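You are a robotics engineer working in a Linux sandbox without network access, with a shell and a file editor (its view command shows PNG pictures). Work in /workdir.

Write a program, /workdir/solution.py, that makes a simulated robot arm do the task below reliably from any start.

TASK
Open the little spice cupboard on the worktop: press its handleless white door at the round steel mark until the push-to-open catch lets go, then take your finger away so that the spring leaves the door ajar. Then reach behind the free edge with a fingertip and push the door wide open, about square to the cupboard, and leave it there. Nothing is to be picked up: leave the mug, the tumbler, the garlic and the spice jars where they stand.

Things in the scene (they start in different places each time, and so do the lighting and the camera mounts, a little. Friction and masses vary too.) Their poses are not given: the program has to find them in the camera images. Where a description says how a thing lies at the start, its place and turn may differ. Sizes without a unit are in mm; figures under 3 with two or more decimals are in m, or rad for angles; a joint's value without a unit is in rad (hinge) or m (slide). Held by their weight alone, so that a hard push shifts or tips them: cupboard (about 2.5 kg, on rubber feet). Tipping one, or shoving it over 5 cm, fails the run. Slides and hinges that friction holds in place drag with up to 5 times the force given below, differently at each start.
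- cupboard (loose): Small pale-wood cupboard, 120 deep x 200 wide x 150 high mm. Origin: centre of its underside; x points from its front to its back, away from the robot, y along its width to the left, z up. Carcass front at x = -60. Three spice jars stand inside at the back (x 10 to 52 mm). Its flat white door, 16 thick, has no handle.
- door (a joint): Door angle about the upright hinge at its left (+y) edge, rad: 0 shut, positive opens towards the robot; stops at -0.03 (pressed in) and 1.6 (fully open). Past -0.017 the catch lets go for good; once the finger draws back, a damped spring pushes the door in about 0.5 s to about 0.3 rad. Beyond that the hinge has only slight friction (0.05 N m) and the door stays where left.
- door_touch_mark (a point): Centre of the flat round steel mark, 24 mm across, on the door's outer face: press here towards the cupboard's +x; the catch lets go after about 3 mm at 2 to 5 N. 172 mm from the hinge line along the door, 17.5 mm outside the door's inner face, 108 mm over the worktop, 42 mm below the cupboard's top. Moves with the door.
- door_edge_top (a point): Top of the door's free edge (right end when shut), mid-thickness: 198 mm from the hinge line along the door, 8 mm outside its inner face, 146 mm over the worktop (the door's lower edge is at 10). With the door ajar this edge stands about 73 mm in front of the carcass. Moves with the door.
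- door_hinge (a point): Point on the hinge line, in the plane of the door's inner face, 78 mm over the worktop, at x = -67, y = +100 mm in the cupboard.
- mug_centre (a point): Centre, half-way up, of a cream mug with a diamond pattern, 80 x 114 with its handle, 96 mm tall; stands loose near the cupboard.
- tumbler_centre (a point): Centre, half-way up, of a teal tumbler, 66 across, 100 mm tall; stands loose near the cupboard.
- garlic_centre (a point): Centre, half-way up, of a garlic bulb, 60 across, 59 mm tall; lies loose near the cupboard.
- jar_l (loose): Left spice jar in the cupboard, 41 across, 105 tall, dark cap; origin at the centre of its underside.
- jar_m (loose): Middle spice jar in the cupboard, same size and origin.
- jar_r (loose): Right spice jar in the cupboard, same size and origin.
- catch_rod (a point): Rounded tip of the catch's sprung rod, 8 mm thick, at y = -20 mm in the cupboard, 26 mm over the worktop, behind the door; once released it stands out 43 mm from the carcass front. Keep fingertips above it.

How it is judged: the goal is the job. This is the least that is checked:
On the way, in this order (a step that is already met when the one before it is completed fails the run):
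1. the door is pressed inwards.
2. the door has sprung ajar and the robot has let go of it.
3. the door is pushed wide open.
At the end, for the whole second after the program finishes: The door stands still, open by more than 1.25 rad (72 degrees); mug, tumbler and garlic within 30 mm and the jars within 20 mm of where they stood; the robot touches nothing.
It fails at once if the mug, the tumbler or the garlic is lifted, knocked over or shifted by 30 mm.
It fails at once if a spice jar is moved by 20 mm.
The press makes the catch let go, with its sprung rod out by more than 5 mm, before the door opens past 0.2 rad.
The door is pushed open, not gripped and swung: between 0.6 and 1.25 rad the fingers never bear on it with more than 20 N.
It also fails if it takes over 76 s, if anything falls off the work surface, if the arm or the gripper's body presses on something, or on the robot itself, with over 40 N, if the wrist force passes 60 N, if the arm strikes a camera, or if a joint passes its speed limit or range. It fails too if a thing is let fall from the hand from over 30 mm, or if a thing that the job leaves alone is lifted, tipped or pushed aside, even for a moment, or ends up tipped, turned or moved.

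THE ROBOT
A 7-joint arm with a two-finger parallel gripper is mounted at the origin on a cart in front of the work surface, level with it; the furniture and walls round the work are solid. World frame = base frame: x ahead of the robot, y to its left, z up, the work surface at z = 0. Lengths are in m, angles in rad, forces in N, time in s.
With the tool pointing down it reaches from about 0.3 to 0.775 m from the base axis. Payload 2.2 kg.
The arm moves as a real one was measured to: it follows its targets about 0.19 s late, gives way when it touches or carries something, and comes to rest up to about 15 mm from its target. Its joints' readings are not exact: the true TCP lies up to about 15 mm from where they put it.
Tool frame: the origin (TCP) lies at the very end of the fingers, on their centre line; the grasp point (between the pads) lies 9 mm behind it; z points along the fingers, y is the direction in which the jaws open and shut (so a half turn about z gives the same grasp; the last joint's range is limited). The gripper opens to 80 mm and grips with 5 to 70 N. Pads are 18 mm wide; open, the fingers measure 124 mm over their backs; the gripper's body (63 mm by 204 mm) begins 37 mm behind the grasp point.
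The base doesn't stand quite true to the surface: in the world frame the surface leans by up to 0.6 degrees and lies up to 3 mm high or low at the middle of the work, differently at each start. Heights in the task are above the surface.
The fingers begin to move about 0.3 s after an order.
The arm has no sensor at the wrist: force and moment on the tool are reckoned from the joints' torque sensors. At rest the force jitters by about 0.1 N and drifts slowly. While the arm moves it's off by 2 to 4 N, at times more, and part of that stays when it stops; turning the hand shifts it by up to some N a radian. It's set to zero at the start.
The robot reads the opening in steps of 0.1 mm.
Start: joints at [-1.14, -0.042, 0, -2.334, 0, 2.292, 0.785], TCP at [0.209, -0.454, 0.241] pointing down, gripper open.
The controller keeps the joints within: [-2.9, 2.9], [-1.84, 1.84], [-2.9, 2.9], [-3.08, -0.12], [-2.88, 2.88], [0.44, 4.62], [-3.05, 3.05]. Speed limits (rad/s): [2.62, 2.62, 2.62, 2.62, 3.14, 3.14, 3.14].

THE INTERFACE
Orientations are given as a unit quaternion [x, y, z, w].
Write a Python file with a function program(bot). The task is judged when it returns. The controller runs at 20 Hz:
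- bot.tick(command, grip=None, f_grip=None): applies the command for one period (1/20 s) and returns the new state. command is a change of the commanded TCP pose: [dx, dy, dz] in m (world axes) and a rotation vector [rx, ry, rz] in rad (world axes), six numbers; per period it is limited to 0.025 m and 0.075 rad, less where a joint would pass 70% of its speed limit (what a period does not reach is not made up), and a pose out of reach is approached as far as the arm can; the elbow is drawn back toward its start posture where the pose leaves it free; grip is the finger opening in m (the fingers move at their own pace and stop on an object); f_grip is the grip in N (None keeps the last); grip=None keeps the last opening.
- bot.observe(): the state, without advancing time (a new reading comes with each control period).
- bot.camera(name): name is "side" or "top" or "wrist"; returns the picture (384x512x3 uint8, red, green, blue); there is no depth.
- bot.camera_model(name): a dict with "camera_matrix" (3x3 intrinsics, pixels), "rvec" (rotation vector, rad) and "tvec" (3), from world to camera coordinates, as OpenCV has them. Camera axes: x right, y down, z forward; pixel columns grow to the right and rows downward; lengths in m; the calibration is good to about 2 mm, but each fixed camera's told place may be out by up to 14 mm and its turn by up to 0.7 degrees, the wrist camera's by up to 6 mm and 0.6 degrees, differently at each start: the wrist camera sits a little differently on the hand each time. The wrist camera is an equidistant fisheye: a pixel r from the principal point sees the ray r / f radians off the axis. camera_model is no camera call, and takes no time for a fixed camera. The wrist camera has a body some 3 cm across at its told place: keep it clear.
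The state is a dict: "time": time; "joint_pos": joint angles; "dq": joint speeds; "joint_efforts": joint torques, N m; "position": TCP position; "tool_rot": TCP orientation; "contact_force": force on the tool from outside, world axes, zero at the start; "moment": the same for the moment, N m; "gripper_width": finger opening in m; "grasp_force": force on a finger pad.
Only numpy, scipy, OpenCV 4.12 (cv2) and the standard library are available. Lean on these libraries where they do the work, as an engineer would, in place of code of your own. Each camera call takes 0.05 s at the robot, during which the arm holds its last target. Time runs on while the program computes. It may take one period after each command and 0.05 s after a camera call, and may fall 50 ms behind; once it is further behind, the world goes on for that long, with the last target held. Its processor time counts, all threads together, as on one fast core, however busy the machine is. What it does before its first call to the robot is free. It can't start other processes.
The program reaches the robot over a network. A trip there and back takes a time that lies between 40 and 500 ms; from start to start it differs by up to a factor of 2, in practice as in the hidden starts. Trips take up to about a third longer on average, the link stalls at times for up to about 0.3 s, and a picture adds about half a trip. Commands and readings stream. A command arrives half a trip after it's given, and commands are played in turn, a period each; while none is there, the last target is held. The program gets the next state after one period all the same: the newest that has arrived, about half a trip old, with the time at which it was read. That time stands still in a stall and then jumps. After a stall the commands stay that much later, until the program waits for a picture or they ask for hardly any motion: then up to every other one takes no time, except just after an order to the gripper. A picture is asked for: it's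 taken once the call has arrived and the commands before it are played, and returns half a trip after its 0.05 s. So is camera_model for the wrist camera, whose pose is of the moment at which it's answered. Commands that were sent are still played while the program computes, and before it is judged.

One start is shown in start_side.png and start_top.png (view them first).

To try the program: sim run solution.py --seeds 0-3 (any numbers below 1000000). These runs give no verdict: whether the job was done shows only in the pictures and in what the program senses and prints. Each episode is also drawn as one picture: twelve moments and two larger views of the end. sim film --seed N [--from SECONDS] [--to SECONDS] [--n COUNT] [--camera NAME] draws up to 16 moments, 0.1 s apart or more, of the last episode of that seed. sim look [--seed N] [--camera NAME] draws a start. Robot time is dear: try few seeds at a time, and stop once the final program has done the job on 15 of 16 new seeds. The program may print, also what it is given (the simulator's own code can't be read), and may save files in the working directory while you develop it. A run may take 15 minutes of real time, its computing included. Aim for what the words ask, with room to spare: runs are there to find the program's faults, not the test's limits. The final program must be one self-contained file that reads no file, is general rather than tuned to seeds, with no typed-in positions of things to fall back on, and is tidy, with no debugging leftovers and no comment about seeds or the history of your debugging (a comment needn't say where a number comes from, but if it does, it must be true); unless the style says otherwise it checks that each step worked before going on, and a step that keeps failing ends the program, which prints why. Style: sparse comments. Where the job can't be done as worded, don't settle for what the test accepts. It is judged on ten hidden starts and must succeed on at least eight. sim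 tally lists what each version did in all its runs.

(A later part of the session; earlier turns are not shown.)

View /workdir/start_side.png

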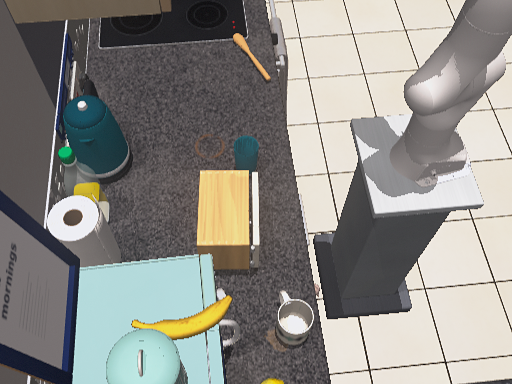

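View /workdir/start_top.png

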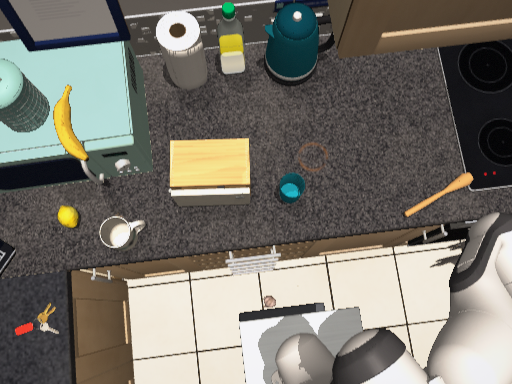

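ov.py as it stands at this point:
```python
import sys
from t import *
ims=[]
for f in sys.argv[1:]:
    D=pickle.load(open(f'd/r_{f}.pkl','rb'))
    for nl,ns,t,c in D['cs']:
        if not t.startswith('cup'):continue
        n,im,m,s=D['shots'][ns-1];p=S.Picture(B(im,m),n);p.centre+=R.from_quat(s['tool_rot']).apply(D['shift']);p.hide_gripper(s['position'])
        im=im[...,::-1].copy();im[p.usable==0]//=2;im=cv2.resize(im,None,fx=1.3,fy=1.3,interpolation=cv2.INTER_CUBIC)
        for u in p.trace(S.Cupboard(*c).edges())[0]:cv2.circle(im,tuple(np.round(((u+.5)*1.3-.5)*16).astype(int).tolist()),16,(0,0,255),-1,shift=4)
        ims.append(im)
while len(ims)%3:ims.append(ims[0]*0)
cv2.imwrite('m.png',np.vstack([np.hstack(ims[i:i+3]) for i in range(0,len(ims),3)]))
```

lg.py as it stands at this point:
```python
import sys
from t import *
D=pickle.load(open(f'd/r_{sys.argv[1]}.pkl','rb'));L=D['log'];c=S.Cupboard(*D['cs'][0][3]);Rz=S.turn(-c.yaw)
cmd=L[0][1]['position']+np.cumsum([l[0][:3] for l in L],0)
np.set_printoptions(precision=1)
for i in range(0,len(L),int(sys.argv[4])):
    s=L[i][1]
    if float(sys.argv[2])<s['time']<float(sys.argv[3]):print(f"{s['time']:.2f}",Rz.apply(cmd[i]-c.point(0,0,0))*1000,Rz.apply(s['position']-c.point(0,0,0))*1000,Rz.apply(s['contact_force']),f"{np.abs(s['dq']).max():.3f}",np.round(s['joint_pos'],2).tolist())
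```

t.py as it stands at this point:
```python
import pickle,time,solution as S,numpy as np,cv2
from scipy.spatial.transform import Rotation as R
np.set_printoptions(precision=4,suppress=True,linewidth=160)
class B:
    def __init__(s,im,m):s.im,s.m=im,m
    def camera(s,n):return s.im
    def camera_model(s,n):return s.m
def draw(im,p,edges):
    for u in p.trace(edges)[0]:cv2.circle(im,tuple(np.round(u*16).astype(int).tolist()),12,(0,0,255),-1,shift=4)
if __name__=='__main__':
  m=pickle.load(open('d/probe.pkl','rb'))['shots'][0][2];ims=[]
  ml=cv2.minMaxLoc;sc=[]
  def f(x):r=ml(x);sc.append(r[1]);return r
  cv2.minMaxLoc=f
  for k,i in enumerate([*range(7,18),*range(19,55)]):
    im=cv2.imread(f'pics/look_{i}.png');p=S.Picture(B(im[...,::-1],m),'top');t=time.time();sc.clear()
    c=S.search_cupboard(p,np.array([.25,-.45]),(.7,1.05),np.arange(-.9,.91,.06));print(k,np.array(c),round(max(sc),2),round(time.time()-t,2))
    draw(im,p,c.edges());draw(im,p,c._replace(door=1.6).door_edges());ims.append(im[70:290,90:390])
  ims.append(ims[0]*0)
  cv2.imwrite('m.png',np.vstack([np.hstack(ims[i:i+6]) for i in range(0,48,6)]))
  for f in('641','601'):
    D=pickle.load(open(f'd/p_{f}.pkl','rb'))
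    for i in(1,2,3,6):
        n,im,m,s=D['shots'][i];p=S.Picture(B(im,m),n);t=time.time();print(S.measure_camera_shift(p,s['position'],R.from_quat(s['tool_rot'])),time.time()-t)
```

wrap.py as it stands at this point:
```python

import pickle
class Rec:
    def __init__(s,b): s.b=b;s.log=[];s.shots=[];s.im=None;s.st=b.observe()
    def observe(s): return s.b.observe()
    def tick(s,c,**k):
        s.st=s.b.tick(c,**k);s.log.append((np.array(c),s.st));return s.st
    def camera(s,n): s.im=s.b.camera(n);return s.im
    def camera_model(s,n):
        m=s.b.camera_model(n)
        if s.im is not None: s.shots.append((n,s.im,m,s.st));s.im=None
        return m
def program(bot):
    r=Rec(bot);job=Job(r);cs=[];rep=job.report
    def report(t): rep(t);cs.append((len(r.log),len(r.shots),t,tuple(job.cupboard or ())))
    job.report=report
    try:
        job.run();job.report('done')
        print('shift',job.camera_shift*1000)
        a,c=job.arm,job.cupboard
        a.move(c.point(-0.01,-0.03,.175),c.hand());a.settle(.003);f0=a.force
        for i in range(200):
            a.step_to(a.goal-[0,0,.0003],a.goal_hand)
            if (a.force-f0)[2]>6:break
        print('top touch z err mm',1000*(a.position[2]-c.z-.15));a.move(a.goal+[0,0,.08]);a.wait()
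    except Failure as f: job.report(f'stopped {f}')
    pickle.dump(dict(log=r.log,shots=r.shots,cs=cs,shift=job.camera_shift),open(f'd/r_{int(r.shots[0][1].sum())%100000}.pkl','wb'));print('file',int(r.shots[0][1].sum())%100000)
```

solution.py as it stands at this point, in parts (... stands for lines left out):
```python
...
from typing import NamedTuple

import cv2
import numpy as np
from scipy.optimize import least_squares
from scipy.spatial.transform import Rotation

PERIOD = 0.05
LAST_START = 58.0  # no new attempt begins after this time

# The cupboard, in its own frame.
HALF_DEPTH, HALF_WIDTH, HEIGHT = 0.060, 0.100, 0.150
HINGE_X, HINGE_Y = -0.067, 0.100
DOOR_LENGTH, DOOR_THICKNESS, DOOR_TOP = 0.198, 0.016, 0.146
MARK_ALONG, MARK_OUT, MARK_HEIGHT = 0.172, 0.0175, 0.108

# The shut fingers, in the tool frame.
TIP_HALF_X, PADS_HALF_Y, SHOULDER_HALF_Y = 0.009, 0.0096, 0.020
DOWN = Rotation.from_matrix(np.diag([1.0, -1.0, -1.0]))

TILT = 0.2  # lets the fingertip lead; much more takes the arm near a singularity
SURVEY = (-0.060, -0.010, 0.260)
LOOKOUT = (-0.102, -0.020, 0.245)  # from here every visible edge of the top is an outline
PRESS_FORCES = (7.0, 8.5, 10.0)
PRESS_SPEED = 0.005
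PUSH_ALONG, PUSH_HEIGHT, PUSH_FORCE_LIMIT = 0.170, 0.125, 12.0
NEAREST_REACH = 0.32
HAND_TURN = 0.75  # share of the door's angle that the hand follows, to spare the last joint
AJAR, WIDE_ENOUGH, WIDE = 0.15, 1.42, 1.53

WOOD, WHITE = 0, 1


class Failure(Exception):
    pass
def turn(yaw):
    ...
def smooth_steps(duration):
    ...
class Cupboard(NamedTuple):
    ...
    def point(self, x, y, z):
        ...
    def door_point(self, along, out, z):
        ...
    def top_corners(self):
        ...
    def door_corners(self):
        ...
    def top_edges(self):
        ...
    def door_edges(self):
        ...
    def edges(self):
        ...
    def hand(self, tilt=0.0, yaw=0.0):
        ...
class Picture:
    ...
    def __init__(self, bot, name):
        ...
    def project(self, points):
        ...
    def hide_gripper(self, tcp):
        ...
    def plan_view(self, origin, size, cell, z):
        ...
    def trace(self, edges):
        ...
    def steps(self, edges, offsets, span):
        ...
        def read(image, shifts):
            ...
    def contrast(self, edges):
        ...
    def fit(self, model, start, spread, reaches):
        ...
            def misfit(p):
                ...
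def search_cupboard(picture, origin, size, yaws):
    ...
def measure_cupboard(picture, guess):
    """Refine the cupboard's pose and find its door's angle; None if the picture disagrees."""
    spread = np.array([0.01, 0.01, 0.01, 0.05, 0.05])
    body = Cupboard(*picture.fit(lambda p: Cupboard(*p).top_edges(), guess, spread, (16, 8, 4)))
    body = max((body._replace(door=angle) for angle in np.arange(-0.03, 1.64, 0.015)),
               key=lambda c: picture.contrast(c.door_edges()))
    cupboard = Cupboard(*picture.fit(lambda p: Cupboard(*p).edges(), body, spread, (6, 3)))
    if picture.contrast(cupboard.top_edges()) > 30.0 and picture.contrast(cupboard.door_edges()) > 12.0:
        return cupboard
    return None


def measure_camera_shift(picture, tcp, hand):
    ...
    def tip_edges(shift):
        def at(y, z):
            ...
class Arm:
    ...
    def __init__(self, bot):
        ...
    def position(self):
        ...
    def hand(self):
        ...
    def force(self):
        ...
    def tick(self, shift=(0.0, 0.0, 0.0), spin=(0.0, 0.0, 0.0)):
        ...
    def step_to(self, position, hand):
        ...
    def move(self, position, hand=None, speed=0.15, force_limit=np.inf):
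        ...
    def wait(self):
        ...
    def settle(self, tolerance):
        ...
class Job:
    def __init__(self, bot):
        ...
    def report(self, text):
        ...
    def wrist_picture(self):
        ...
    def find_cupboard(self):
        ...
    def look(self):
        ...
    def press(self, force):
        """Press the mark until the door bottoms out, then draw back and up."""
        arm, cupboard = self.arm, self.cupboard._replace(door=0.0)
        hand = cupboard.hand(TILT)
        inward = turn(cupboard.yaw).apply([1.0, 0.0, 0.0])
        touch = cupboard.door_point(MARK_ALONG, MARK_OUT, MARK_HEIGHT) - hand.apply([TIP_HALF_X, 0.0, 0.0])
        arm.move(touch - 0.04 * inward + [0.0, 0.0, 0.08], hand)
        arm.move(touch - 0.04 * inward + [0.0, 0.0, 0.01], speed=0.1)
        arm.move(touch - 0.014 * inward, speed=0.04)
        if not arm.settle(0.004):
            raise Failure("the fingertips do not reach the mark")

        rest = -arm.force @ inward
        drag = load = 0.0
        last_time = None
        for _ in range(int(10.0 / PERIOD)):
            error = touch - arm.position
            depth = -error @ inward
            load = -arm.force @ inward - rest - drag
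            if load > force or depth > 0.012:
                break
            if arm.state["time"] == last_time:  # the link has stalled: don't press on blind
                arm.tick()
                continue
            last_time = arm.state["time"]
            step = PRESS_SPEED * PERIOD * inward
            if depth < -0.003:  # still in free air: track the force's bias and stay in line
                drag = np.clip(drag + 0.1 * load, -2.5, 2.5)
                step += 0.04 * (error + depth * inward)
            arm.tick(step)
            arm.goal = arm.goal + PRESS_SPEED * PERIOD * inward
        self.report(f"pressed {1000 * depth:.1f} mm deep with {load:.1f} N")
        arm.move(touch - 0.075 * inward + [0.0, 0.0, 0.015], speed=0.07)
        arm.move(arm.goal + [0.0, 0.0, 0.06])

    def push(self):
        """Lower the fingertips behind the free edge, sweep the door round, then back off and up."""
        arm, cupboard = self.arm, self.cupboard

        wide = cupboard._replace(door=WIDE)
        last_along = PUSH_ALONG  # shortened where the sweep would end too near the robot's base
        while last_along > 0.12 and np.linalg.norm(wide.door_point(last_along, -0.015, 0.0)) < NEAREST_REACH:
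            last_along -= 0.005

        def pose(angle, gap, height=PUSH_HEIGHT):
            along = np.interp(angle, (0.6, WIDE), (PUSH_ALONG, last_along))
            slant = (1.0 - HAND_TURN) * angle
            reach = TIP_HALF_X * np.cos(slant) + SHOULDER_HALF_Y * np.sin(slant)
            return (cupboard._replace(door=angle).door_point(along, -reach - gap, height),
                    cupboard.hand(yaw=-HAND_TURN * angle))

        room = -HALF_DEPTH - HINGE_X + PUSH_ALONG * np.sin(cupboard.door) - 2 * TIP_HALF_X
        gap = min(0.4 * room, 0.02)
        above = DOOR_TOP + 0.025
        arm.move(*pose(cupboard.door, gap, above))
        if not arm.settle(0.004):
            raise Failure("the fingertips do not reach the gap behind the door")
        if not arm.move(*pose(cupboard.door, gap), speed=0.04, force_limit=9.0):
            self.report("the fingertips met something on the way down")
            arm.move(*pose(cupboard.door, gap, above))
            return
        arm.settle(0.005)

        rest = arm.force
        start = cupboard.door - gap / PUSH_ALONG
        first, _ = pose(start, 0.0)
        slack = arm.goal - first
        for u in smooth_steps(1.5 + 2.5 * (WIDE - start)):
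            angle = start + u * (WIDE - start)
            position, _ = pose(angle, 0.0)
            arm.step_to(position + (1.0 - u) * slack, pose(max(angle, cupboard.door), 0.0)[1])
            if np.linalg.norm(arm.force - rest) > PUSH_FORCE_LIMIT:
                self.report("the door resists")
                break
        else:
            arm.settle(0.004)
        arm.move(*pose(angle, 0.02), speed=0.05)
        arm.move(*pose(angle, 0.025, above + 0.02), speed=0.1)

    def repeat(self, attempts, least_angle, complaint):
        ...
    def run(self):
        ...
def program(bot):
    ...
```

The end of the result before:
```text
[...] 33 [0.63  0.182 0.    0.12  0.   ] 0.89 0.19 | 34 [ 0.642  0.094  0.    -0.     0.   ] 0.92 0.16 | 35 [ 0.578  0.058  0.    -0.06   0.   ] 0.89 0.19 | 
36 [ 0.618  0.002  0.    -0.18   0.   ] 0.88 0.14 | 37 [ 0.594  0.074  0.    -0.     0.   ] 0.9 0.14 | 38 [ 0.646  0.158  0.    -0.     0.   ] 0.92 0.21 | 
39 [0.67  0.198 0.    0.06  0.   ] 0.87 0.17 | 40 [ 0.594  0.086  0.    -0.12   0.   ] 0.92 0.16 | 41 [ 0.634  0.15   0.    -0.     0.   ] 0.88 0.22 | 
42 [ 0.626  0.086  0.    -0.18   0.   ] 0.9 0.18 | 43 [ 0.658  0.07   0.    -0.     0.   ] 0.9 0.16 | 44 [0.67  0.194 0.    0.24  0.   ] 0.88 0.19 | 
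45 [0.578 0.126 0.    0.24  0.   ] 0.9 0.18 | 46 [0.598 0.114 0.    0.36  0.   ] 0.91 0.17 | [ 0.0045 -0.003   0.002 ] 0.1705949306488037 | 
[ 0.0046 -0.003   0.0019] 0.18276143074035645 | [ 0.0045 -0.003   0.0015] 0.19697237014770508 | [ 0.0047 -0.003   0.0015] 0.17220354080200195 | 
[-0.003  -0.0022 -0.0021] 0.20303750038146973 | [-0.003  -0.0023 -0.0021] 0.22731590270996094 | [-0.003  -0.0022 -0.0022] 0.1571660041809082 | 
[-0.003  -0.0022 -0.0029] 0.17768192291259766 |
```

```bash
cd /workdir; cat solution.py wrap.py > dev.py; sim run dev.py --seeds 21-23 | tee o.txt; sim run dev.py --seeds 45 | tee -a o.txt; python3 ov.py $(awk '/file/{print $2}' o.txt)
```

View /workdir/m.png

```text
seed 21: ran (43.83 s, 0.37 s of it while the program computed)
  peaks (forces smoothed over 0.04 s; joint_speed as a share of its limit): {'wrist_N': 8.28, 'joint_speed': 0.39}
  printed:
      6.5 s  cupboard at (0.7064, 0.1863, 0.0061), turned 0.284, door at -0.000 rad
     15.8 s  pressed 3.1 mm deep with 7.1 N
     19.4 s  cupboard at (0.7069, 0.1858, 0.0072), turned 0.281, door at 0.288 rad
     32.2 s  cupboard at (0.7068, 0.1861, 0.0075), turned 0.288, door at 1.444 rad
     32.2 s  done
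    shift [-0.21407119 -0.61606982  1.25950098]
    top touch z err mm 1.3292272993765952
    file 20864
seed 22: ran (44.88 s, 0.21 s of it while the program computed)
  peaks (forces smoothed over 0.04 s; joint_speed as a share of its limit): {'wrist_N': 9.58, 'joint_speed': 0.38}
  printed:
      6.0 s  cupboard at (0.5435, -0.0107, 0.0057), turned -0.190, door at -0.000 rad
     15.0 s  pressed 1.8 mm deep with 7.1 N
     18.9 s  cupboard at (0.5438, -0.0113, 0.0059), turned -0.194, door at 0.284 rad
     33.0 s  cupboard at (0.5443, -0.0114, 0.0061), turned -0.190, door at 1.446 rad
     33.0 s  done
    shift [ 4.16200484 -1.40496144 -1.98774563]
    top touch z err mm -0.04004213842473403
    file 99998
seed 23: ran (45.77 s, 0.13 s of it while the program computed)
  peaks (forces smoothed over 0.04 s; joint_speed as a share of its limit): {'wrist_N': 8.85, 'joint_speed': 0.4}
  printed:
      6.0 s  cupboard at (0.6125, 0.1309, 0.0090), turned 0.106, door at -0.001 rad
     15.6 s  pressed 3.8 mm deep with 7.0 N
     19.3 s  cupboard at (0.6127, 0.1309, 0.0093), turned 0.103, door at 0.287 rad
     33.9 s  cupboard at (0.6127, 0.1305, 0.0097), turned 0.107, door at 1.455 rad
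     33.9 s  done
    shift [ 2.79979168 -1.14492905  4.74709591]
    top touch z err mm 1.7474348531950623
    file 72186
seed 21 drawn, picture: /workdir/pics/film_8_21.png
seed 22 drawn, picture: /workdir/pics/film_8_22.png
seed 23 drawn, picture: /workdir/pics/film_8_23.png
3 run
seed 45: ran (48.28 s, 0.23 s of it while the program computed)
  peaks (forces smoothed over 0.04 s; joint_speed as a share of its limit): {'wrist_N': 8.88, 'joint_speed': 0.38}
  printed:
      6.5 s  cupboard at (0.5918, 0.1012, 0.0075), turned 0.219, door at -0.003 rad
     15.4 s  pressed 3.9 mm deep with 7.0 N
     19.3 s  cupboard at (0.5919, 0.1010, 0.0075), turned 0.217, door at 0.288 rad
     35.6 s  cupboard at (0.5920, 0.1000, 0.0078), turned 0.224, door at 1.466 rad
     35.6 s  done
    shift [ 4.35977521 -0.01120823 -1.21536755]
    top touch z err mm 1.8351636277320338
    file 89989
seed 45 drawn, picture: /workdir/pics/film_9_45.png
1 run
```

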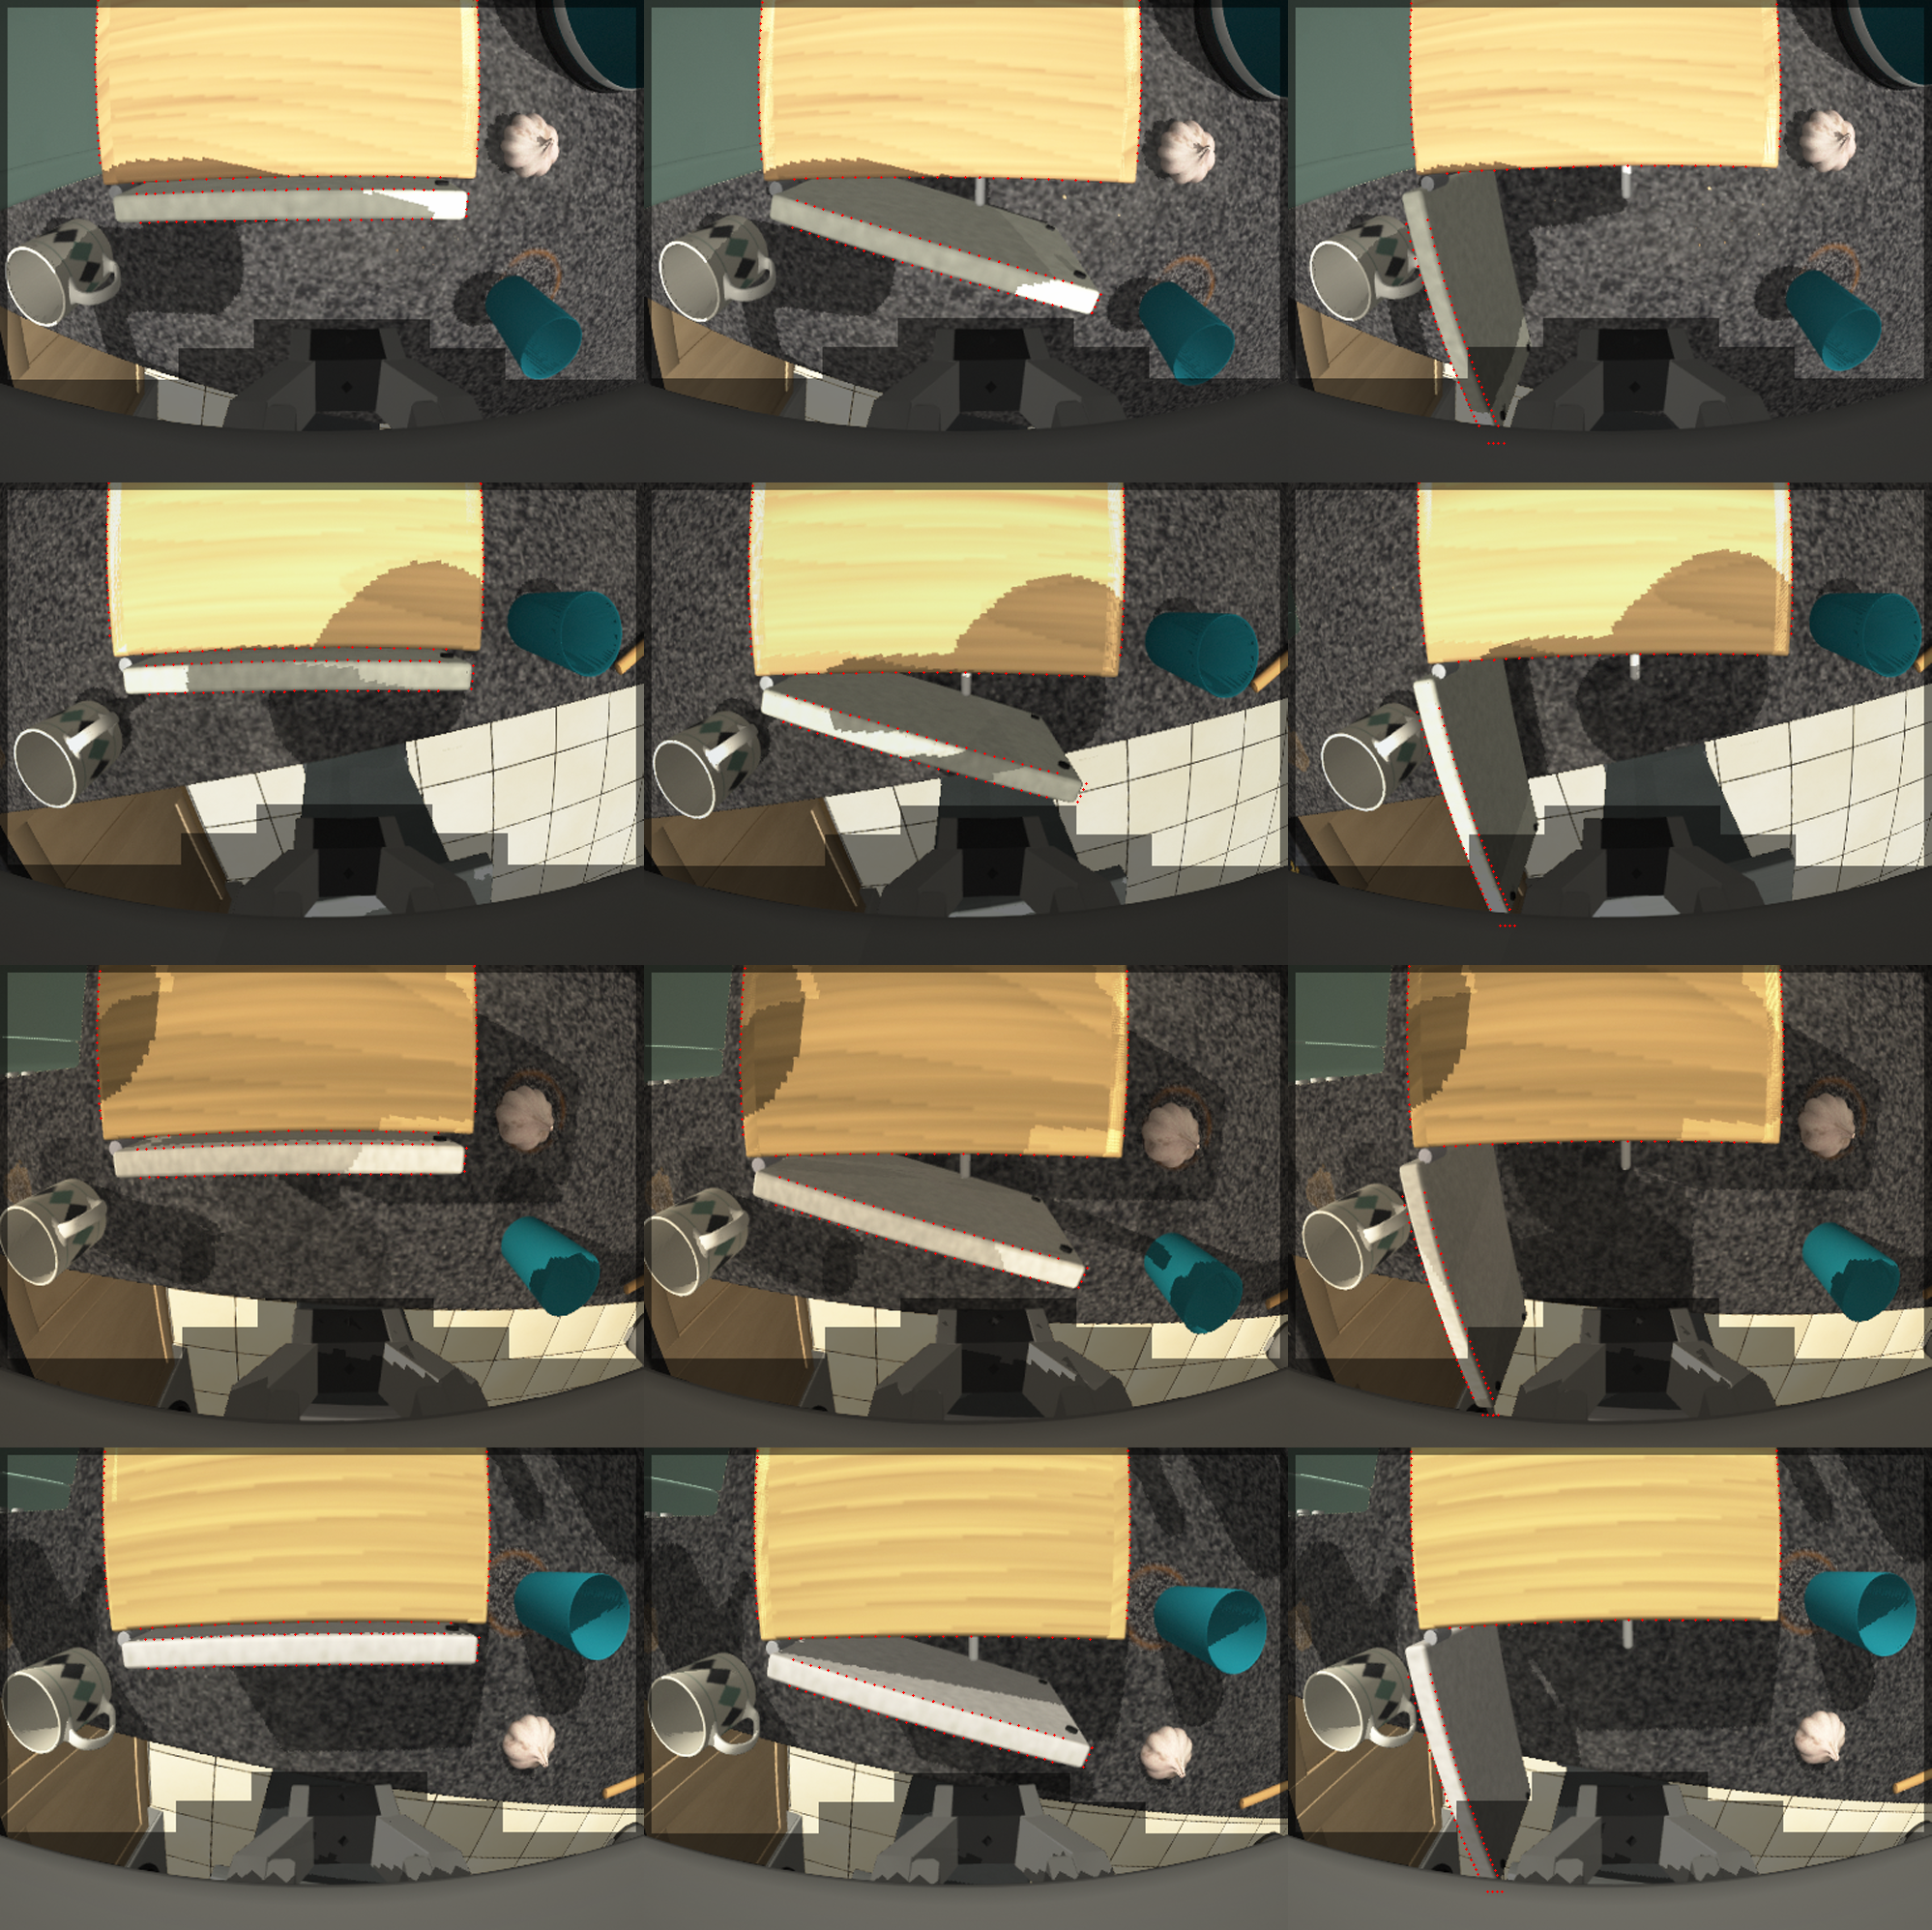

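```bash
cd /workdir; python3 lg.py 99998 9.5 16 4 | cut -c1-80; echo; python3 lg.py 20864 11 17 4 | cut -c1-80; echo; python3 lg.py 99998 21 31 5| cut -c1-140; cat > mg.py <<'E'
import sys
from t import *
for f in sys.argv[1:]:
    D=pickle.load(open(f'd/r_{f}.pkl','rb'));o=[]
    for nl,ns,t,c in D['cs']:
        if not t.startswith('cup'):continue
        n,im,m,s=D['shots'][ns-1];p=S.Picture(B(im,m),n);p.centre+=R.from_quat(s['tool_rot']).apply(D['shift']);p.hide_gripper(s['position']);c=S.Cupboard(*c)
        o.append((p.contrast(c.top_edges()),p.contrast(c.door_edges()),max(p.contrast(c._replace(door=a).door_edges()) for a in np.arange(-.03,1.64,.015) if abs(a-c.door)>.12)))
    n,im,m,s=D['shots'][2];p=S.Picture(B(im,m),n);cs=[];k=p.contrast
    p.contrast=lambda e:(cs.append(k(e)),cs[-1])[1];S.measure_camera_shift(p,s['position'],R.from_quat(s['tool_rot']))
    print(f,len(D['shots']),np.round(o).tolist(),round(cs[-1]))
E
python3 mg.py 20864 99998 72186 89989
```

```text
9.59 [-100.9  -71.3  105.4] [-107.6  -73.6  106.7] [1.1 0.  0.8] 0.016 [-0.24, 0
9.80 [-99.9 -71.1 105.3] [-107.4  -73.7  106.6] [0.9 0.1 0.9] 0.028 [-0.23, 0.04
10.01 [-98.9 -70.8 105.2] [-107.4  -73.6  106.7] [1.1 0.2 1. ] 0.028 [-0.23, 0.0
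10.21 [-97.9 -70.5 105.1] [-106.7  -73.4  106.9] [ 0.7 -0.1  0.9] 0.027 [-0.22, 
10.41 [-96.9 -70.3 105. ] [-105.8  -73.2  106.9] [ 1.1 -0.4  0.5] 0.027 [-0.22, 
10.61 [-95.9 -70.2 104.9] [-104.7  -72.9  106.8] [ 0.9 -0.4  0.5] 0.025 [-0.21, 
10.79 [-94.9 -70.  104.8] [-103.8  -72.7  106.7] [ 1.3 -0.1  0.8] 0.023 [-0.21, 
11.02 [-93.9 -69.9 104.8] [-102.6  -72.5  106.5] [ 0.7 -0.5  0.8] 0.023 [-0.2, 0
11.22 [-92.9 -69.9 104.7] [-101.6  -72.3  106.4] [ 0.6 -0.3  1. ] 0.019 [-0.2, 0
11.41 [-91.9 -69.8 104.7] [-100.6  -72.2  106.4] [0.6 0.1 1. ] 0.018 [-0.19, 0.0
11.61 [-90.9 -69.8 104.7] [-99.5 -72.1 106.3] [ 0.8 -0.1  0.8] 0.016 [-0.19, 0.0
11.81 [-89.9 -69.8 104.7] [-98.5 -72.1 106.3] [ 1.  -0.9  0.7] 0.016 [-0.19, 0.0
12.02 [-88.9 -69.8 104.7] [-97.4 -72.  106.2] [-0.6 -1.4  0.8] 0.016 [-0.19, 0.0
12.22 [-87.9 -69.8 104.7] [-97.2 -72.  106.1] [-1.6 -1.4  1.6] 0.014 [-0.18, 0.0
12.42 [-86.9 -69.8 104.7] [-97.  -72.  106.1] [-1.7 -1.6  1.6] 0.011 [-0.18, 0.0
12.61 [-85.9 -69.8 104.7] [-96.6 -72.1 106.1] [-2.3 -1.9  1.7] 0.010 [-0.18, 0.0
12.81 [-84.9 -69.7 104.7] [-96.4 -72.1 106.1] [-2.8 -1.7  2.1] 0.011 [-0.18, 0.0
13.02 [-83.9 -69.7 104.7] [-96.1 -72.1 106.1] [-3.2 -1.7  2.2] 0.010 [-0.17, 0.0
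13.22 [-82.9 -69.7 104.7] [-95.4 -72.2 106.1] [-4.  -1.7  2.4] 0.012 [-0.17, 0.0
13.42 [-81.9 -69.7 104.7] [-94.5 -72.3 106.1] [-4.2 -0.9  2.6] 0.010 [-0.17, 0.0
13.62 [-80.9 -69.7 104.7] [-94.1 -72.3 106.1] [-4.4 -1.   2.7] 0.008 [-0.17, 0.0
13.82 [-79.9 -69.7 104.7] [-93.5 -72.4 106.1] [-5.  -0.7  2.8] 0.012 [-0.17, 0.0
14.02 [-78.9 -69.7 104.7] [-92.6 -72.4 106.1] [-5.3 -0.7  2.9] 0.013 [-0.17, 0.0
14.21 [-77.9 -69.7 104.7] [-91.7 -72.5 106.1] [-5.5 -0.8  3. ] 0.012 [-0.17, 0.0
14.41 [-76.9 -69.7 104.7] [-91.6 -72.5 106.1] [-6.7 -1.   4. ] 0.006 [-0.16, 0.0
14.58 [-75.9 -69.7 104.7] [-91.6 -72.5 106.1] [-7.  -1.   4.1] 0.007 [-0.16, 0.0
14.79 [-74.9 -69.7 104.7] [-91.5 -72.5 106.1] [-7.7 -1.1  4.2] 0.006 [-0.16, 0.0
15.02 [-73.9 -69.7 104.7] [-91.5 -72.5 106.1] [-8.5 -1.2  4.6] 0.005 [-0.16, 0.0
15.22 [-79.9 -69.7 105.7] [-91.4 -72.5 106.1] [-9.  -1.3  5. ] 0.005 [-0.16, 0.0
15.41 [-95.2 -69.7 108.3] [-91.4 -72.5 106.1] [-9.5 -1.3  5.4] 0.006 [-0.16, 0.0
15.62 [-115.3  -69.7  111.8] [-91.6 -72.5 106. ] [-7.7 -1.3  5.6] 0.013 [-0.16, 
15.81 [-135.9  -69.7  115.3] [-93.5 -72.3 105. ] [ 0.2 -1.3  1.7] 0.071 [-0.16, 

11.03 [-96.4 -71.2 105.6] [-104.7  -71.9  106.7] [-0.6  1.4  0.8] 0.019 [0.07, 0
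11.23 [-95.4 -71.2 105.6] [-103.6  -71.9  106.5] [-0.6  1.6  0.6] 0.019 [0.07, 0
11.42 [-94.4 -71.2 105.5] [-102.6  -72.   106.4] [-0.1  1.6  0.7] 0.019 [0.07, 0
11.63 [-93.4 -71.2 105.5] [-101.4  -72.   106.3] [-0.1  1.5  0.8] 0.017 [0.07, 0
11.83 [-92.4 -71.2 105.5] [-100.2  -72.   106.3] [-0.3  1.2  0.8] 0.018 [0.07, 0
12.03 [-91.4 -71.2 105.5] [-99.1 -72.1 106.2] [-0.4  0.9  0.9] 0.016 [0.07, 0.48
12.22 [-90.4 -71.2 105.5] [-98.  -72.1 106.2] [-0.4  1.1  0.6] 0.020 [0.08, 0.48
12.43 [-89.4 -71.2 105.5] [-96.9 -72.1 106.1] [-0.3  1.3  0.3] 0.018 [0.08, 0.48
12.63 [-88.4 -71.1 105.5] [-95.9 -72.1 106. ] [-0.9  1.1  1.1] 0.009 [0.08, 0.49
12.82 [-87.4 -71.1 105.5] [-95.9 -72.1 106.1] [-1.2  1.2  1.2] 0.013 [0.08, 0.49
13.03 [-86.4 -71.1 105.5] [-95.8 -72.1 106.1] [-2.1  1.4  1.4] 0.014 [0.08, 0.49
13.23 [-85.4 -71.1 105.5] [-95.5 -72.2 106.1] [-2.7  1.   1.4] 0.015 [0.08, 0.49
13.43 [-84.4 -71.1 105.5] [-95.2 -72.2 106.1] [-3.   1.4  1.4] 0.014 [0.08, 0.49
13.62 [-83.4 -71.1 105.5] [-94.9 -72.3 106.1] [-3.1  1.   1.7] 0.015 [0.08, 0.49
13.83 [-82.4 -71.1 105.5] [-94.7 -72.3 106.1] [-3.6  0.6  1.6] 0.011 [0.08, 0.49
14.03 [-81.4 -71.1 105.5] [-94.  -72.3 106.2] [-3.5  0.2  1.6] 0.018 [0.09, 0.49
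14.23 [-80.4 -71.1 105.5] [-93.2 -72.5 106.1] [-3.5  0.4  2.4] 0.016 [0.09, 0.49
14.43 [-79.4 -71.1 105.5] [-92.9 -72.5 106.2] [-4.1  0.6  2. ] 0.012 [0.09, 0.49
14.62 [-78.4 -71.1 105.5] [-92.4 -72.5 106.2] [-4.3  0.5  2.3] 0.016 [0.09, 0.5,
14.83 [-77.4 -71.1 105.5] [-91.6 -72.6 106.2] [-4.7  0.8  2.3] 0.020 [0.09, 0.5,
15.03 [-76.4 -71.1 105.5] [-90.7 -72.7 106.2] [-5.1  0.8  2. ] 0.019 [0.09, 0.5,
15.22 [-75.4 -71.1 105.5] [-90.4 -72.7 106.2] [-5.9  0.7  2. ] 0.016 [0.09, 0.5,
15.43 [-74.4 -71.1 105.5] [-90.3 -72.8 106.2] [-6.3  0.8  2.2] 0.015 [0.09, 0.5,
15.63 [-73.4 -71.1 105.5] [-90.3 -72.8 106.2] [-6.9  0.8  2.7] 0.016 [0.09, 0.5,
15.82 [-72.4 -71.1 105.5] [-90.3 -72.8 106.3] [-7.4  0.6  3.1] 0.017 [0.09, 0.5,
16.03 [-78.5 -71.1 106.5] [-90.2 -72.8 106.3] [-7.8  0.8  3.3] 0.017 [0.09, 0.5,
16.23 [-94.  -71.1 109.1] [-90.2 -72.8 106.3] [-7.3  0.9  3.4] 0.011 [0.09, 0.5,
16.43 [-114.3  -71.1  112.5] [-90.7 -72.8 106. ] [-1.7  0.8  2.7] 0.026 [0.09, 0
16.62 [-135.3  -71.1  116.1] [-96.5 -72.3 104.1] [1.1 1.1 0.4] 0.230 [0.09, 0.49
16.83 [-152.4  -71.1  118.9] [-113.9  -71.4  104.3] [1.7 1.1 0.7] 0.377 [0.09, 0

21.20 [-85.7 -68.8 172.3] [-87.6 -69.6 169.8] [ 0.2 -1.1 -0. ] 0.002 [-0.11, -0.06, -0.03, -2.56, -0.02, 2.51, 1.06]
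21.46 [-85.7 -68.8 160.8] [-87.6 -69.6 169.8] [ 0.2 -1.1 -0.1] 0.002 [-0.11, -0.06, -0.03, -2.56, -0.01, 2.51, 1.06]
21.69 [-85.7 -68.8 145.4] [-87.6 -69.7 169.8] [ 0.2 -0.7  0.3] 0.005 [-0.11, -0.06, -0.03, -2.56, -0.01, 2.51, 1.06]
21.96 [-85.7 -68.8 132.6] [-88.4 -69.9 162.8] [ 0.7 -0.7  1.1] 0.166 [-0.11, -0.04, -0.03, -2.57, -0.01, 2.53, 1.06]
22.49 [-85.7 -68.8 128.6] [-88.7 -70.3 132.5] [ 0.2 -0.5  1.1] 0.085 [-0.11, 0.03, -0.03, -2.58, -0.01, 2.61, 1.06]
22.73 [-85.7 -68.8 128.6] [-88.7 -70.4 129.6] [ 0.4 -0.6  1.6] 0.006 [-0.11, 0.04, -0.03, -2.58, -0.01, 2.62, 1.06]
22.98 [-86.8 -68.6 128.6] [-88.6 -70.5 129.7] [ 0.  -0.6  1.7] 0.001 [-0.11, 0.04, -0.03, -2.58, -0.01, 2.62, 1.06]
23.23 [-91.  -67.9 128.6] [-88.6 -70.6 129.7] [ 0.  -0.5  1.4] 0.002 [-0.11, 0.04, -0.03, -2.58, -0.01, 2.62, 1.06]
23.49 [-98.1 -66.4 128.6] [-89.1 -70.6 129.3] [ 0.  -0.3  1.4] 0.018 [-0.11, 0.04, -0.03, -2.58, -0.01, 2.62, 1.06]
23.73 [-107.6  -64.   128.6] [-92.3 -69.8 126.7] [ 1.4 -0.7  1.1] 0.049 [-0.11, 0.04, -0.03, -2.59, -0.01, 2.63, 1.06]
23.98 [-119.   -60.2  128.6] [-98.5 -68.3 123.6] [ 1.2 -1.3  1.3] 0.140 [-0.11, 0.04, -0.02, -2.6, -0.01, 2.63, 1.08]
24.23 [-131.8  -55.   128.6] [-107.5  -65.8  123.3] [ 0.7 -1.5  0.2] 0.240 [-0.11, 0.02, -0.02, -2.63, -0.01, 2.64, 1.12]
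24.48 [-145.3  -48.   128.6] [-118.6  -62.4  123.6] [ 1.4 -1.1  0.7] 0.295 [-0.11, -0.01, -0.01, -2.67, -0.01, 2.65, 1.19]
24.71 [-159.1  -39.2  128.6] [-130.   -58.2  123.5] [ 1.7 -1.7  0.4] 0.338 [-0.11, -0.04, 0.01, -2.7, -0.01, 2.66, 1.26]
24.96 [-172.5  -28.7  128.6] [-143.7  -51.8  123.5] [ 0.7 -1.4 -0.5] 0.378 [-0.11, -0.07, 0.02, -2.74, -0.01, 2.67, 1.35]
25.23 [-185.   -16.8  128.6] [-158.4  -43.2  123.6] [ 1.3 -2.1  0.8] 0.418 [-0.1, -0.1, 0.05, -2.78, -0.01, 2.67, 1.46]
25.48 [-196.2   -3.6  128.6] [-172.2  -33.   123.6] [ 1.1 -1.7 -0.9] 0.438 [-0.09, -0.14, 0.07, -2.82, -0.01, 2.67, 1.57]
25.73 [-205.8   10.2  128.6] [-185.7  -20.6  123.8] [ 0.7 -1.5 -0.6] 0.441 [-0.08, -0.17, 0.1, -2.85, 0.0, 2.67, 1.68]
25.98 [-213.7   24.2  128.6] [-197.1   -7.2  124.1] [ 0.2 -2.   0.7] 0.439 [-0.07, -0.19, 0.14, -2.88, 0.02, 2.67, 1.79]
26.24 [-219.7   37.7  128.6] [-206.9    7.3  124.2] [ 0.  -3.4  0.6] 0.426 [-0.05, -0.21, 0.18, -2.89, 0.04, 2.67, 1.9]
26.48 [-224.2   50.2  128.6] [-214.    20.3  124.4] [ 0.4 -2.6  0.9] 0.405 [-0.04, -0.22, 0.21, -2.9, 0.06, 2.67, 2.0]
26.73 [-227.2   61.1  128.6] [-219.8   33.7  124.4] [-0.3 -2.1  1.1] 0.372 [-0.02, -0.22, 0.25, -2.9, 0.07, 2.67, 2.1]
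26.99 [-229.1   69.9  128.6] [-224.9   46.   124.4] [ 1.4 -2.8 -0.9] 0.325 [-0.01, -0.22, 0.28, -2.9, 0.09, 2.67, 2.19]
27.22 [-230.1   76.   128.6] [-228.1   54.2  124.7] [ 0.6 -2.3 -0.5] 0.272 [-0.0, -0.23, 0.3, -2.9, 0.09, 2.67, 2.26]
27.49 [-230.6   79.1  128.6] [-230.6   62.1  125.2] [ 0.4 -2.4  0.1] 0.201 [0.0, -0.23, 0.32, -2.9, 0.1, 2.67, 2.32]
27.99 [-230.6   79.4  128.6] [-232.5   69.1  126. ] [ 0.4 -2.2 -1.1] 0.029 [0.02, -0.23, 0.33, -2.9, 0.1, 2.67, 2.38]
28.24 [-231.8   82.7  128.3] [-232.5   69.3  126.1] [ 0.4 -2.2 -1.1] 0.006 [0.02, -0.23, 0.33, -2.9, 0.1, 2.67, 2.38]
28.75 [-233.5   87.8  127.7] [-235.2   76.4  126.7] [ 1.1 -2.1 -0.9] 0.150 [0.04, -0.23, 0.32, -2.89, 0.12, 2.67, 2.38]
29.01 [-233.5   87.8  127.7] [-237.    80.6  127.1] [ 0.3 -1.6  0.5] 0.016 [0.06, -0.23, 0.32, -2.89, 0.14, 2.67, 2.38]
29.26 [-233.1   77.8  127.7] [-237.    80.6  127.2] [-0.2 -1.8  0.3] 0.025 [0.06, -0.23, 0.31, -2.89, 0.14, 2.67, 2.38]
29.48 [-232.8   67.7  128.9] [-236.8   80.5  127.4] [-0.7 -1.5  0.4] 0.050 [0.07, -0.23, 0.31, -2.89, 0.14, 2.67, 2.38]
29.75 [-232.7   65.6  156.9] [-233.8   72.2  126.8] [-1.   0.5  0.3] 0.141 [0.07, -0.23, 0.27, -2.9, 0.14, 2.67, 2.36]
30.00 [-232.6   63.1  189.5] [-231.5   67.   128.7] [-0.9  0.4 -0.6] 0.158 [0.07, -0.23, 0.26, -2.9, 0.14, 2.67, 2.34]
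30.23 [-229.3   61.   195.1] [-230.2   62.4  151.9] [-0.6 -0.3 -2.1] 0.561 [0.07, -0.32, 0.24, -2.89, 0.14, 2.58, 2.33]
30.51 [-211.8   51.4  202.2] [-229.6   60.1  186.8] [-0.3  0.5  0.3] 0.244 [0.08, -0.44, 0.23, -2.88, 0.14, 2.46, 2.32]
30.75 [-184.6   36.5  213.2] [-227.1   56.9  193.2] [-2.4  0.6  0. ] 0.572 [0.09, -0.46, 0.2, -2.88, 0.14, 2.45, 2.25]
20864 5 [[60.0, 47.0, 9.0], [60.0, 48.0, 9.0], [60.0, 43.0, 8.0]] 48
99998 5 [[55.0, 51.0, 9.0], [55.0, 44.0, 9.0], [59.0, 60.0, 4.0]] 50
72186 5 [[60.0, 56.0, 6.0], [60.0, 57.0, 4.0], [60.0, 56.0, 3.0]] 51
89989 5 [[60.0, 60.0, 7.0], [60.0, 47.0, 15.0], [60.0, 58.0, 6.0]] 46
```

```bash
cd /workdir; sim film --seed 22 --from 27 --to 32.5 --n 12 --camera wrist
```

```text
picture: /workdir/pics/part_0_22.png
```

View /workdir/pics/part_0_22.png

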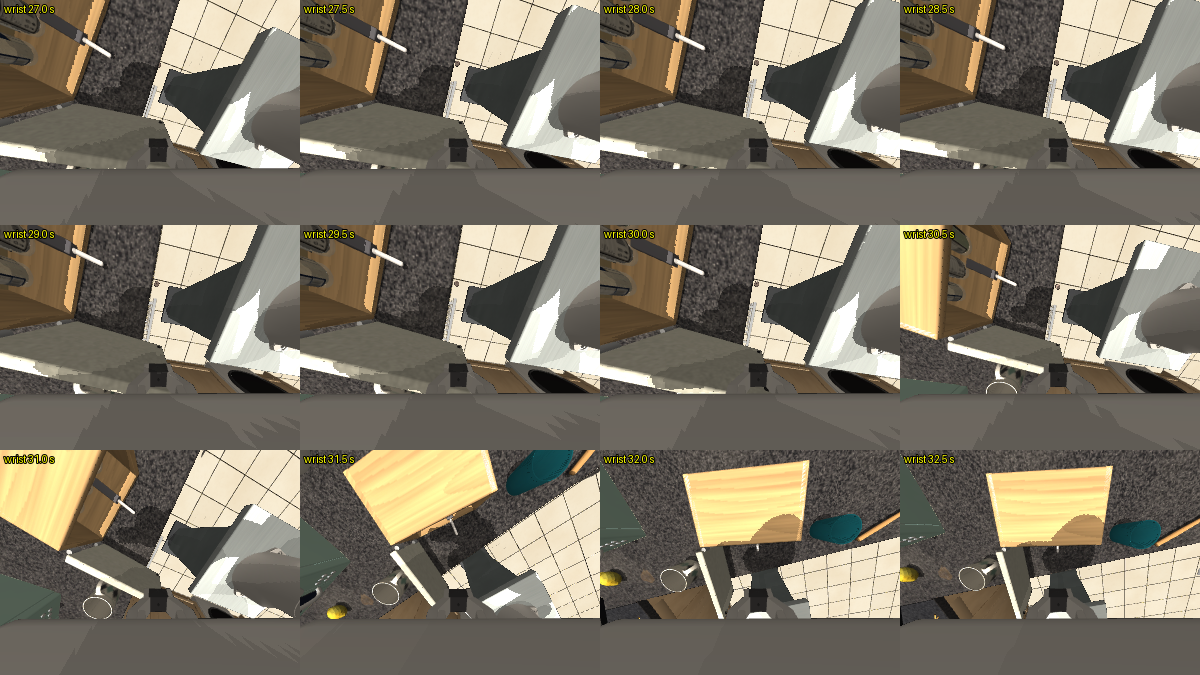

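```bash
cd /workdir; python3 - <<'E'
s=open('solution.py').read()
s=s.replace("        arm.move(*pose(angle, 0.02), speed=0.05)\n","        self.wrist_picture();arm.move(*pose(angle, 0.02), speed=0.05);arm.wait();self.wrist_picture()\n")
s=s.replace("        rest = arm.force\n        start","        self.wrist_picture();rest = arm.force\n        start")
w=open('wrap.py').read()
a=w.index("        a,c=job.arm");b=w.index("    except")
w=w[:a]+"        for i in range(60): job.arm.tick()\n        job.look()\n"+w[b:]
open('dev.py','w').write(s+w)
E
sim run dev.py --seeds 45; cat > t2.py <<'E'
from t import *
D=pickle.load(open('d/r_89989.pkl','rb'));ims=[];c=S.Cupboard(*D['cs'][2][3])
for i,a in((4,c.door),(5,1.53),(6,1.53)):
    n,im,m,s=D['shots'][i];p=S.Picture(B(im,m),n);p.centre+=R.from_quat(s['tool_rot']).apply(D['shift']);im=im[...,::-1].copy()
    k=c._replace(door=a);print(S.turn(-c.yaw).apply(s['position']-c.point(0,0,0)),(R.from_quat(s['tool_rot'])*c.hand().inv()).as_rotvec())
    draw(im,p,k.edges()+[(k.door_point(0,0,.01),k.door_point(.198,0,.01),0,30),(k.door_point(.198,0,.146),k.door_point(.198,0,.01),0,20),(k.point(-.06,.1,0.01),k.point(-.06,-.1,0.01),0,20),(k.point(-.06,.1,0.01),k.point(-.06,.1,0.15),0,20)]);ims.append(cv2.resize(im,None,fx=1.3,fy=1.3))
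cv2.imwrite('m.png',np.hstack(ims))
E
python3 t2.py
```

View /workdir/m.png

```text
seed 45: ran (42.72 s, 0.26 s of it while the program computed)
  peaks (forces smoothed over 0.04 s; joint_speed as a share of its limit): {'wrist_N': 7.43, 'joint_speed': 0.39}
  printed:
      6.6 s  cupboard at (0.5919, 0.1012, 0.0077), turned 0.219, door at -0.003 rad
     15.6 s  pressed 3.9 mm deep with 7.1 N
     19.5 s  cupboard at (0.5920, 0.1010, 0.0077), turned 0.218, door at 0.289 rad
     36.6 s  cupboard at (0.5922, 0.0999, 0.0080), turned 0.224, door at 1.467 rad
     36.6 s  done
    shift [ 4.45316936 -0.03093091 -1.34668415]
     41.2 s  cupboard at (0.5920, 0.1007, 0.0079), turned 0.223, door at 1.464 rad
    file 89989
seed 45 drawn, picture: /workdir/pics/film_10_45.png
1 run
[-0.089  -0.0714  0.1282] [ 0.0013  0.004  -0.2185]
[-0.2352  0.081   0.1255] [-0.0028 -0.0022 -1.1568]
[-0.2351  0.0655  0.1255] [ 0.0024  0.0048 -1.1691]
```

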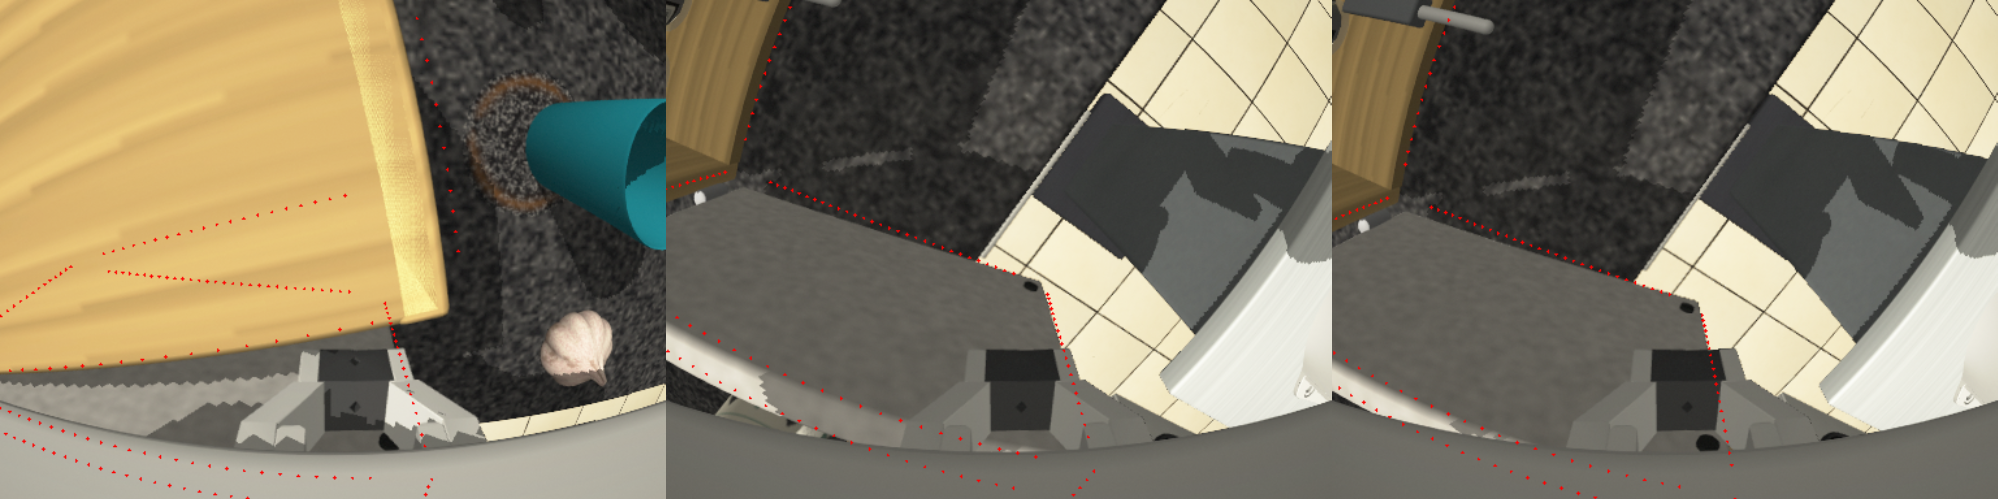

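```bash
cd /workdir; python3 - <<'E'
s=open('solution.py').read()
def rep(a,b):
    global s
    assert s.count(a)==1,a
    s=s.replace(a,b)
rep("0.009, 0.0096, 0.020","0.009, 0.0097, 0.015")
rep("0.15, 1.42, 1.53","0.15, 1.42, 1.56")
rep("LAST_START = 58.0","LAST_START = 55.0")
rep("depth < -0.003","depth < -0.006")
rep("touch - 0.014 * inward","touch - 0.016 * inward")
rep("speed=0.04, force_limit=9.0","speed=0.025, force_limit=9.0")
rep("picture.contrast(cupboard.door_edges()) > 12.0","picture.contrast(cupboard.door_edges()) > 18.0")
open('solution.py','w').write(s)
w=open('wrap.py').read()
a=w.index("        a,c=job.arm");b=w.index("    except")
w=w[:a]+'''        job.arm.move(np.array([.35,-.3,.28]),DOWN,speed=.25);job.arm.wait()
        p=Picture(r,'top');c=job.cupboard
        c=max((c._replace(x=c.x+i,y=c.y+j) for i in np.arange(-.04,.04,.003) for j in np.arange(-.04,.04,.003)),key=lambda c:p.contrast(c.edges()))
        print('top camera',np.round(p.fit(lambda q:Cupboard(*q).edges(),c,np.array([.01,.01,.02,.05,.1]),(4,3,2)),3))
'''+w[b:]
open('dev.py','w').write(s+w)
open('dev2.py','w').write(s.replace("(7.0, 8.5, 10.0)","(1.5, 7.0, 8.5)").replace("if np.linalg.norm(arm.force - rest) > PUSH_FORCE_LIMIT:","if angle>1.0 and cupboard.door<.5:")+w)
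E
sim run dev.py --seeds 24-25; sim run dev.py --seeds 7;sim run dev2.py --seeds 46
```

```text
seed 24: ran (39.56 s, 0.38 s of it while the program computed)
  peaks (forces smoothed over 0.04 s; joint_speed as a share of its limit): {'wrist_N': 10.46, 'joint_speed': 0.4}
  printed:
      6.0 s  cupboard at (0.5518, -0.0026, 0.0089), turned -0.282, door at -0.004 rad
     16.1 s  pressed 1.3 mm deep with 7.2 N
     19.8 s  cupboard at (0.5518, -0.0031, 0.0089), turned -0.283, door at 0.276 rad
     35.5 s  cupboard at (0.5521, -0.0043, 0.0088), turned -0.278, door at 1.477 rad
     35.5 s  done
    shift [-2.4222781   3.76491677 -2.97325833]
    top camera [ 0.527  0.018  0.005 -0.307  1.496]
    file 69710
seed 25: ran (39.19 s, 0.38 s of it while the program computed)
  peaks (forces smoothed over 0.04 s; joint_speed as a share of its limit): {'wrist_N': 8.52, 'joint_speed': 0.41}
  printed:
      6.1 s  cupboard at (0.5338, -0.0467, 0.0088), turned -0.382, door at -0.005 rad
     16.0 s  pressed 0.9 mm deep with 7.0 N
     19.9 s  cupboard at (0.5339, -0.0479, 0.0089), turned -0.384, door at 0.282 rad
     35.0 s  cupboard at (0.5341, -0.0494, 0.0090), turned -0.379, door at 1.490 rad
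     35.0 s  done
    shift [ 4.84342223  2.86248539 -0.21124844]
    top camera [ 0.511 -0.045 -0.003 -0.389  1.525]
    file 41680
seed 24 drawn, picture: /workdir/pics/film_12_24.png
seed 25 drawn, picture: /workdir/pics/film_12_25.png
2 run
seed 7: ran (42.46 s, 0.51 s of it while the program computed)
  peaks (forces smoothed over 0.04 s; joint_speed as a share of its limit): {'wrist_N': 8.59, 'joint_speed': 0.4}
  printed:
      7.2 s  cupboard at (0.6173, 0.1992, 0.0097), turned 0.238, door at -0.000 rad
     17.0 s  pressed 3.0 mm deep with 7.2 N
     21.2 s  cupboard at (0.6174, 0.1988, 0.0102), turned 0.236, door at 0.282 rad
     37.5 s  cupboard at (0.6175, 0.1989, 0.0104), turned 0.242, door at 1.492 rad
     37.5 s  done
    shift [2.00398803 1.11336892 0.53918892]
    top camera [0.606 0.201 0.01  0.223 1.518]
    file 40881
seed 7 drawn, picture: /workdir/pics/film_13_7.png
1 run
seed 46: ran (66.43 s, 0.48 s of it while the program computed)
  peaks (forces smoothed over 0.04 s; joint_speed as a share of its limit): {'wrist_N': 8.42, 'joint_speed': 0.37}
  printed:
      6.7 s  cupboard at (0.5830, 0.1124, 0.0068), turned 0.349, door at -0.000 rad
     13.6 s  pressed -3.1 mm deep with 1.6 N
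     17.4 s  cupboard at (0.5831, 0.1128, 0.0072), turned 0.350, door at 0.000 rad
     25.6 s  pressed 2.3 mm deep with 7.1 N
     29.6 s  cupboard at (0.5832, 0.1125, 0.0070), turned 0.346, door at 0.283 rad
     39.1 s  the door resists
     44.6 s  cupboard at (0.5827, 0.1111, 0.0056), turned 0.349, door at 0.877 rad
     62.1 s  cupboard at (0.5831, 0.1105, 0.0055), turned 0.350, door at 1.487 rad
     62.1 s  done
    shift [-1.46257665 -0.53543747 -0.51267942]
    top camera [0.54  0.098 0.01  0.362 1.528]
    file 34484
seed 46 drawn, picture: /workdir/pics/film_14_46.png
1 run
```

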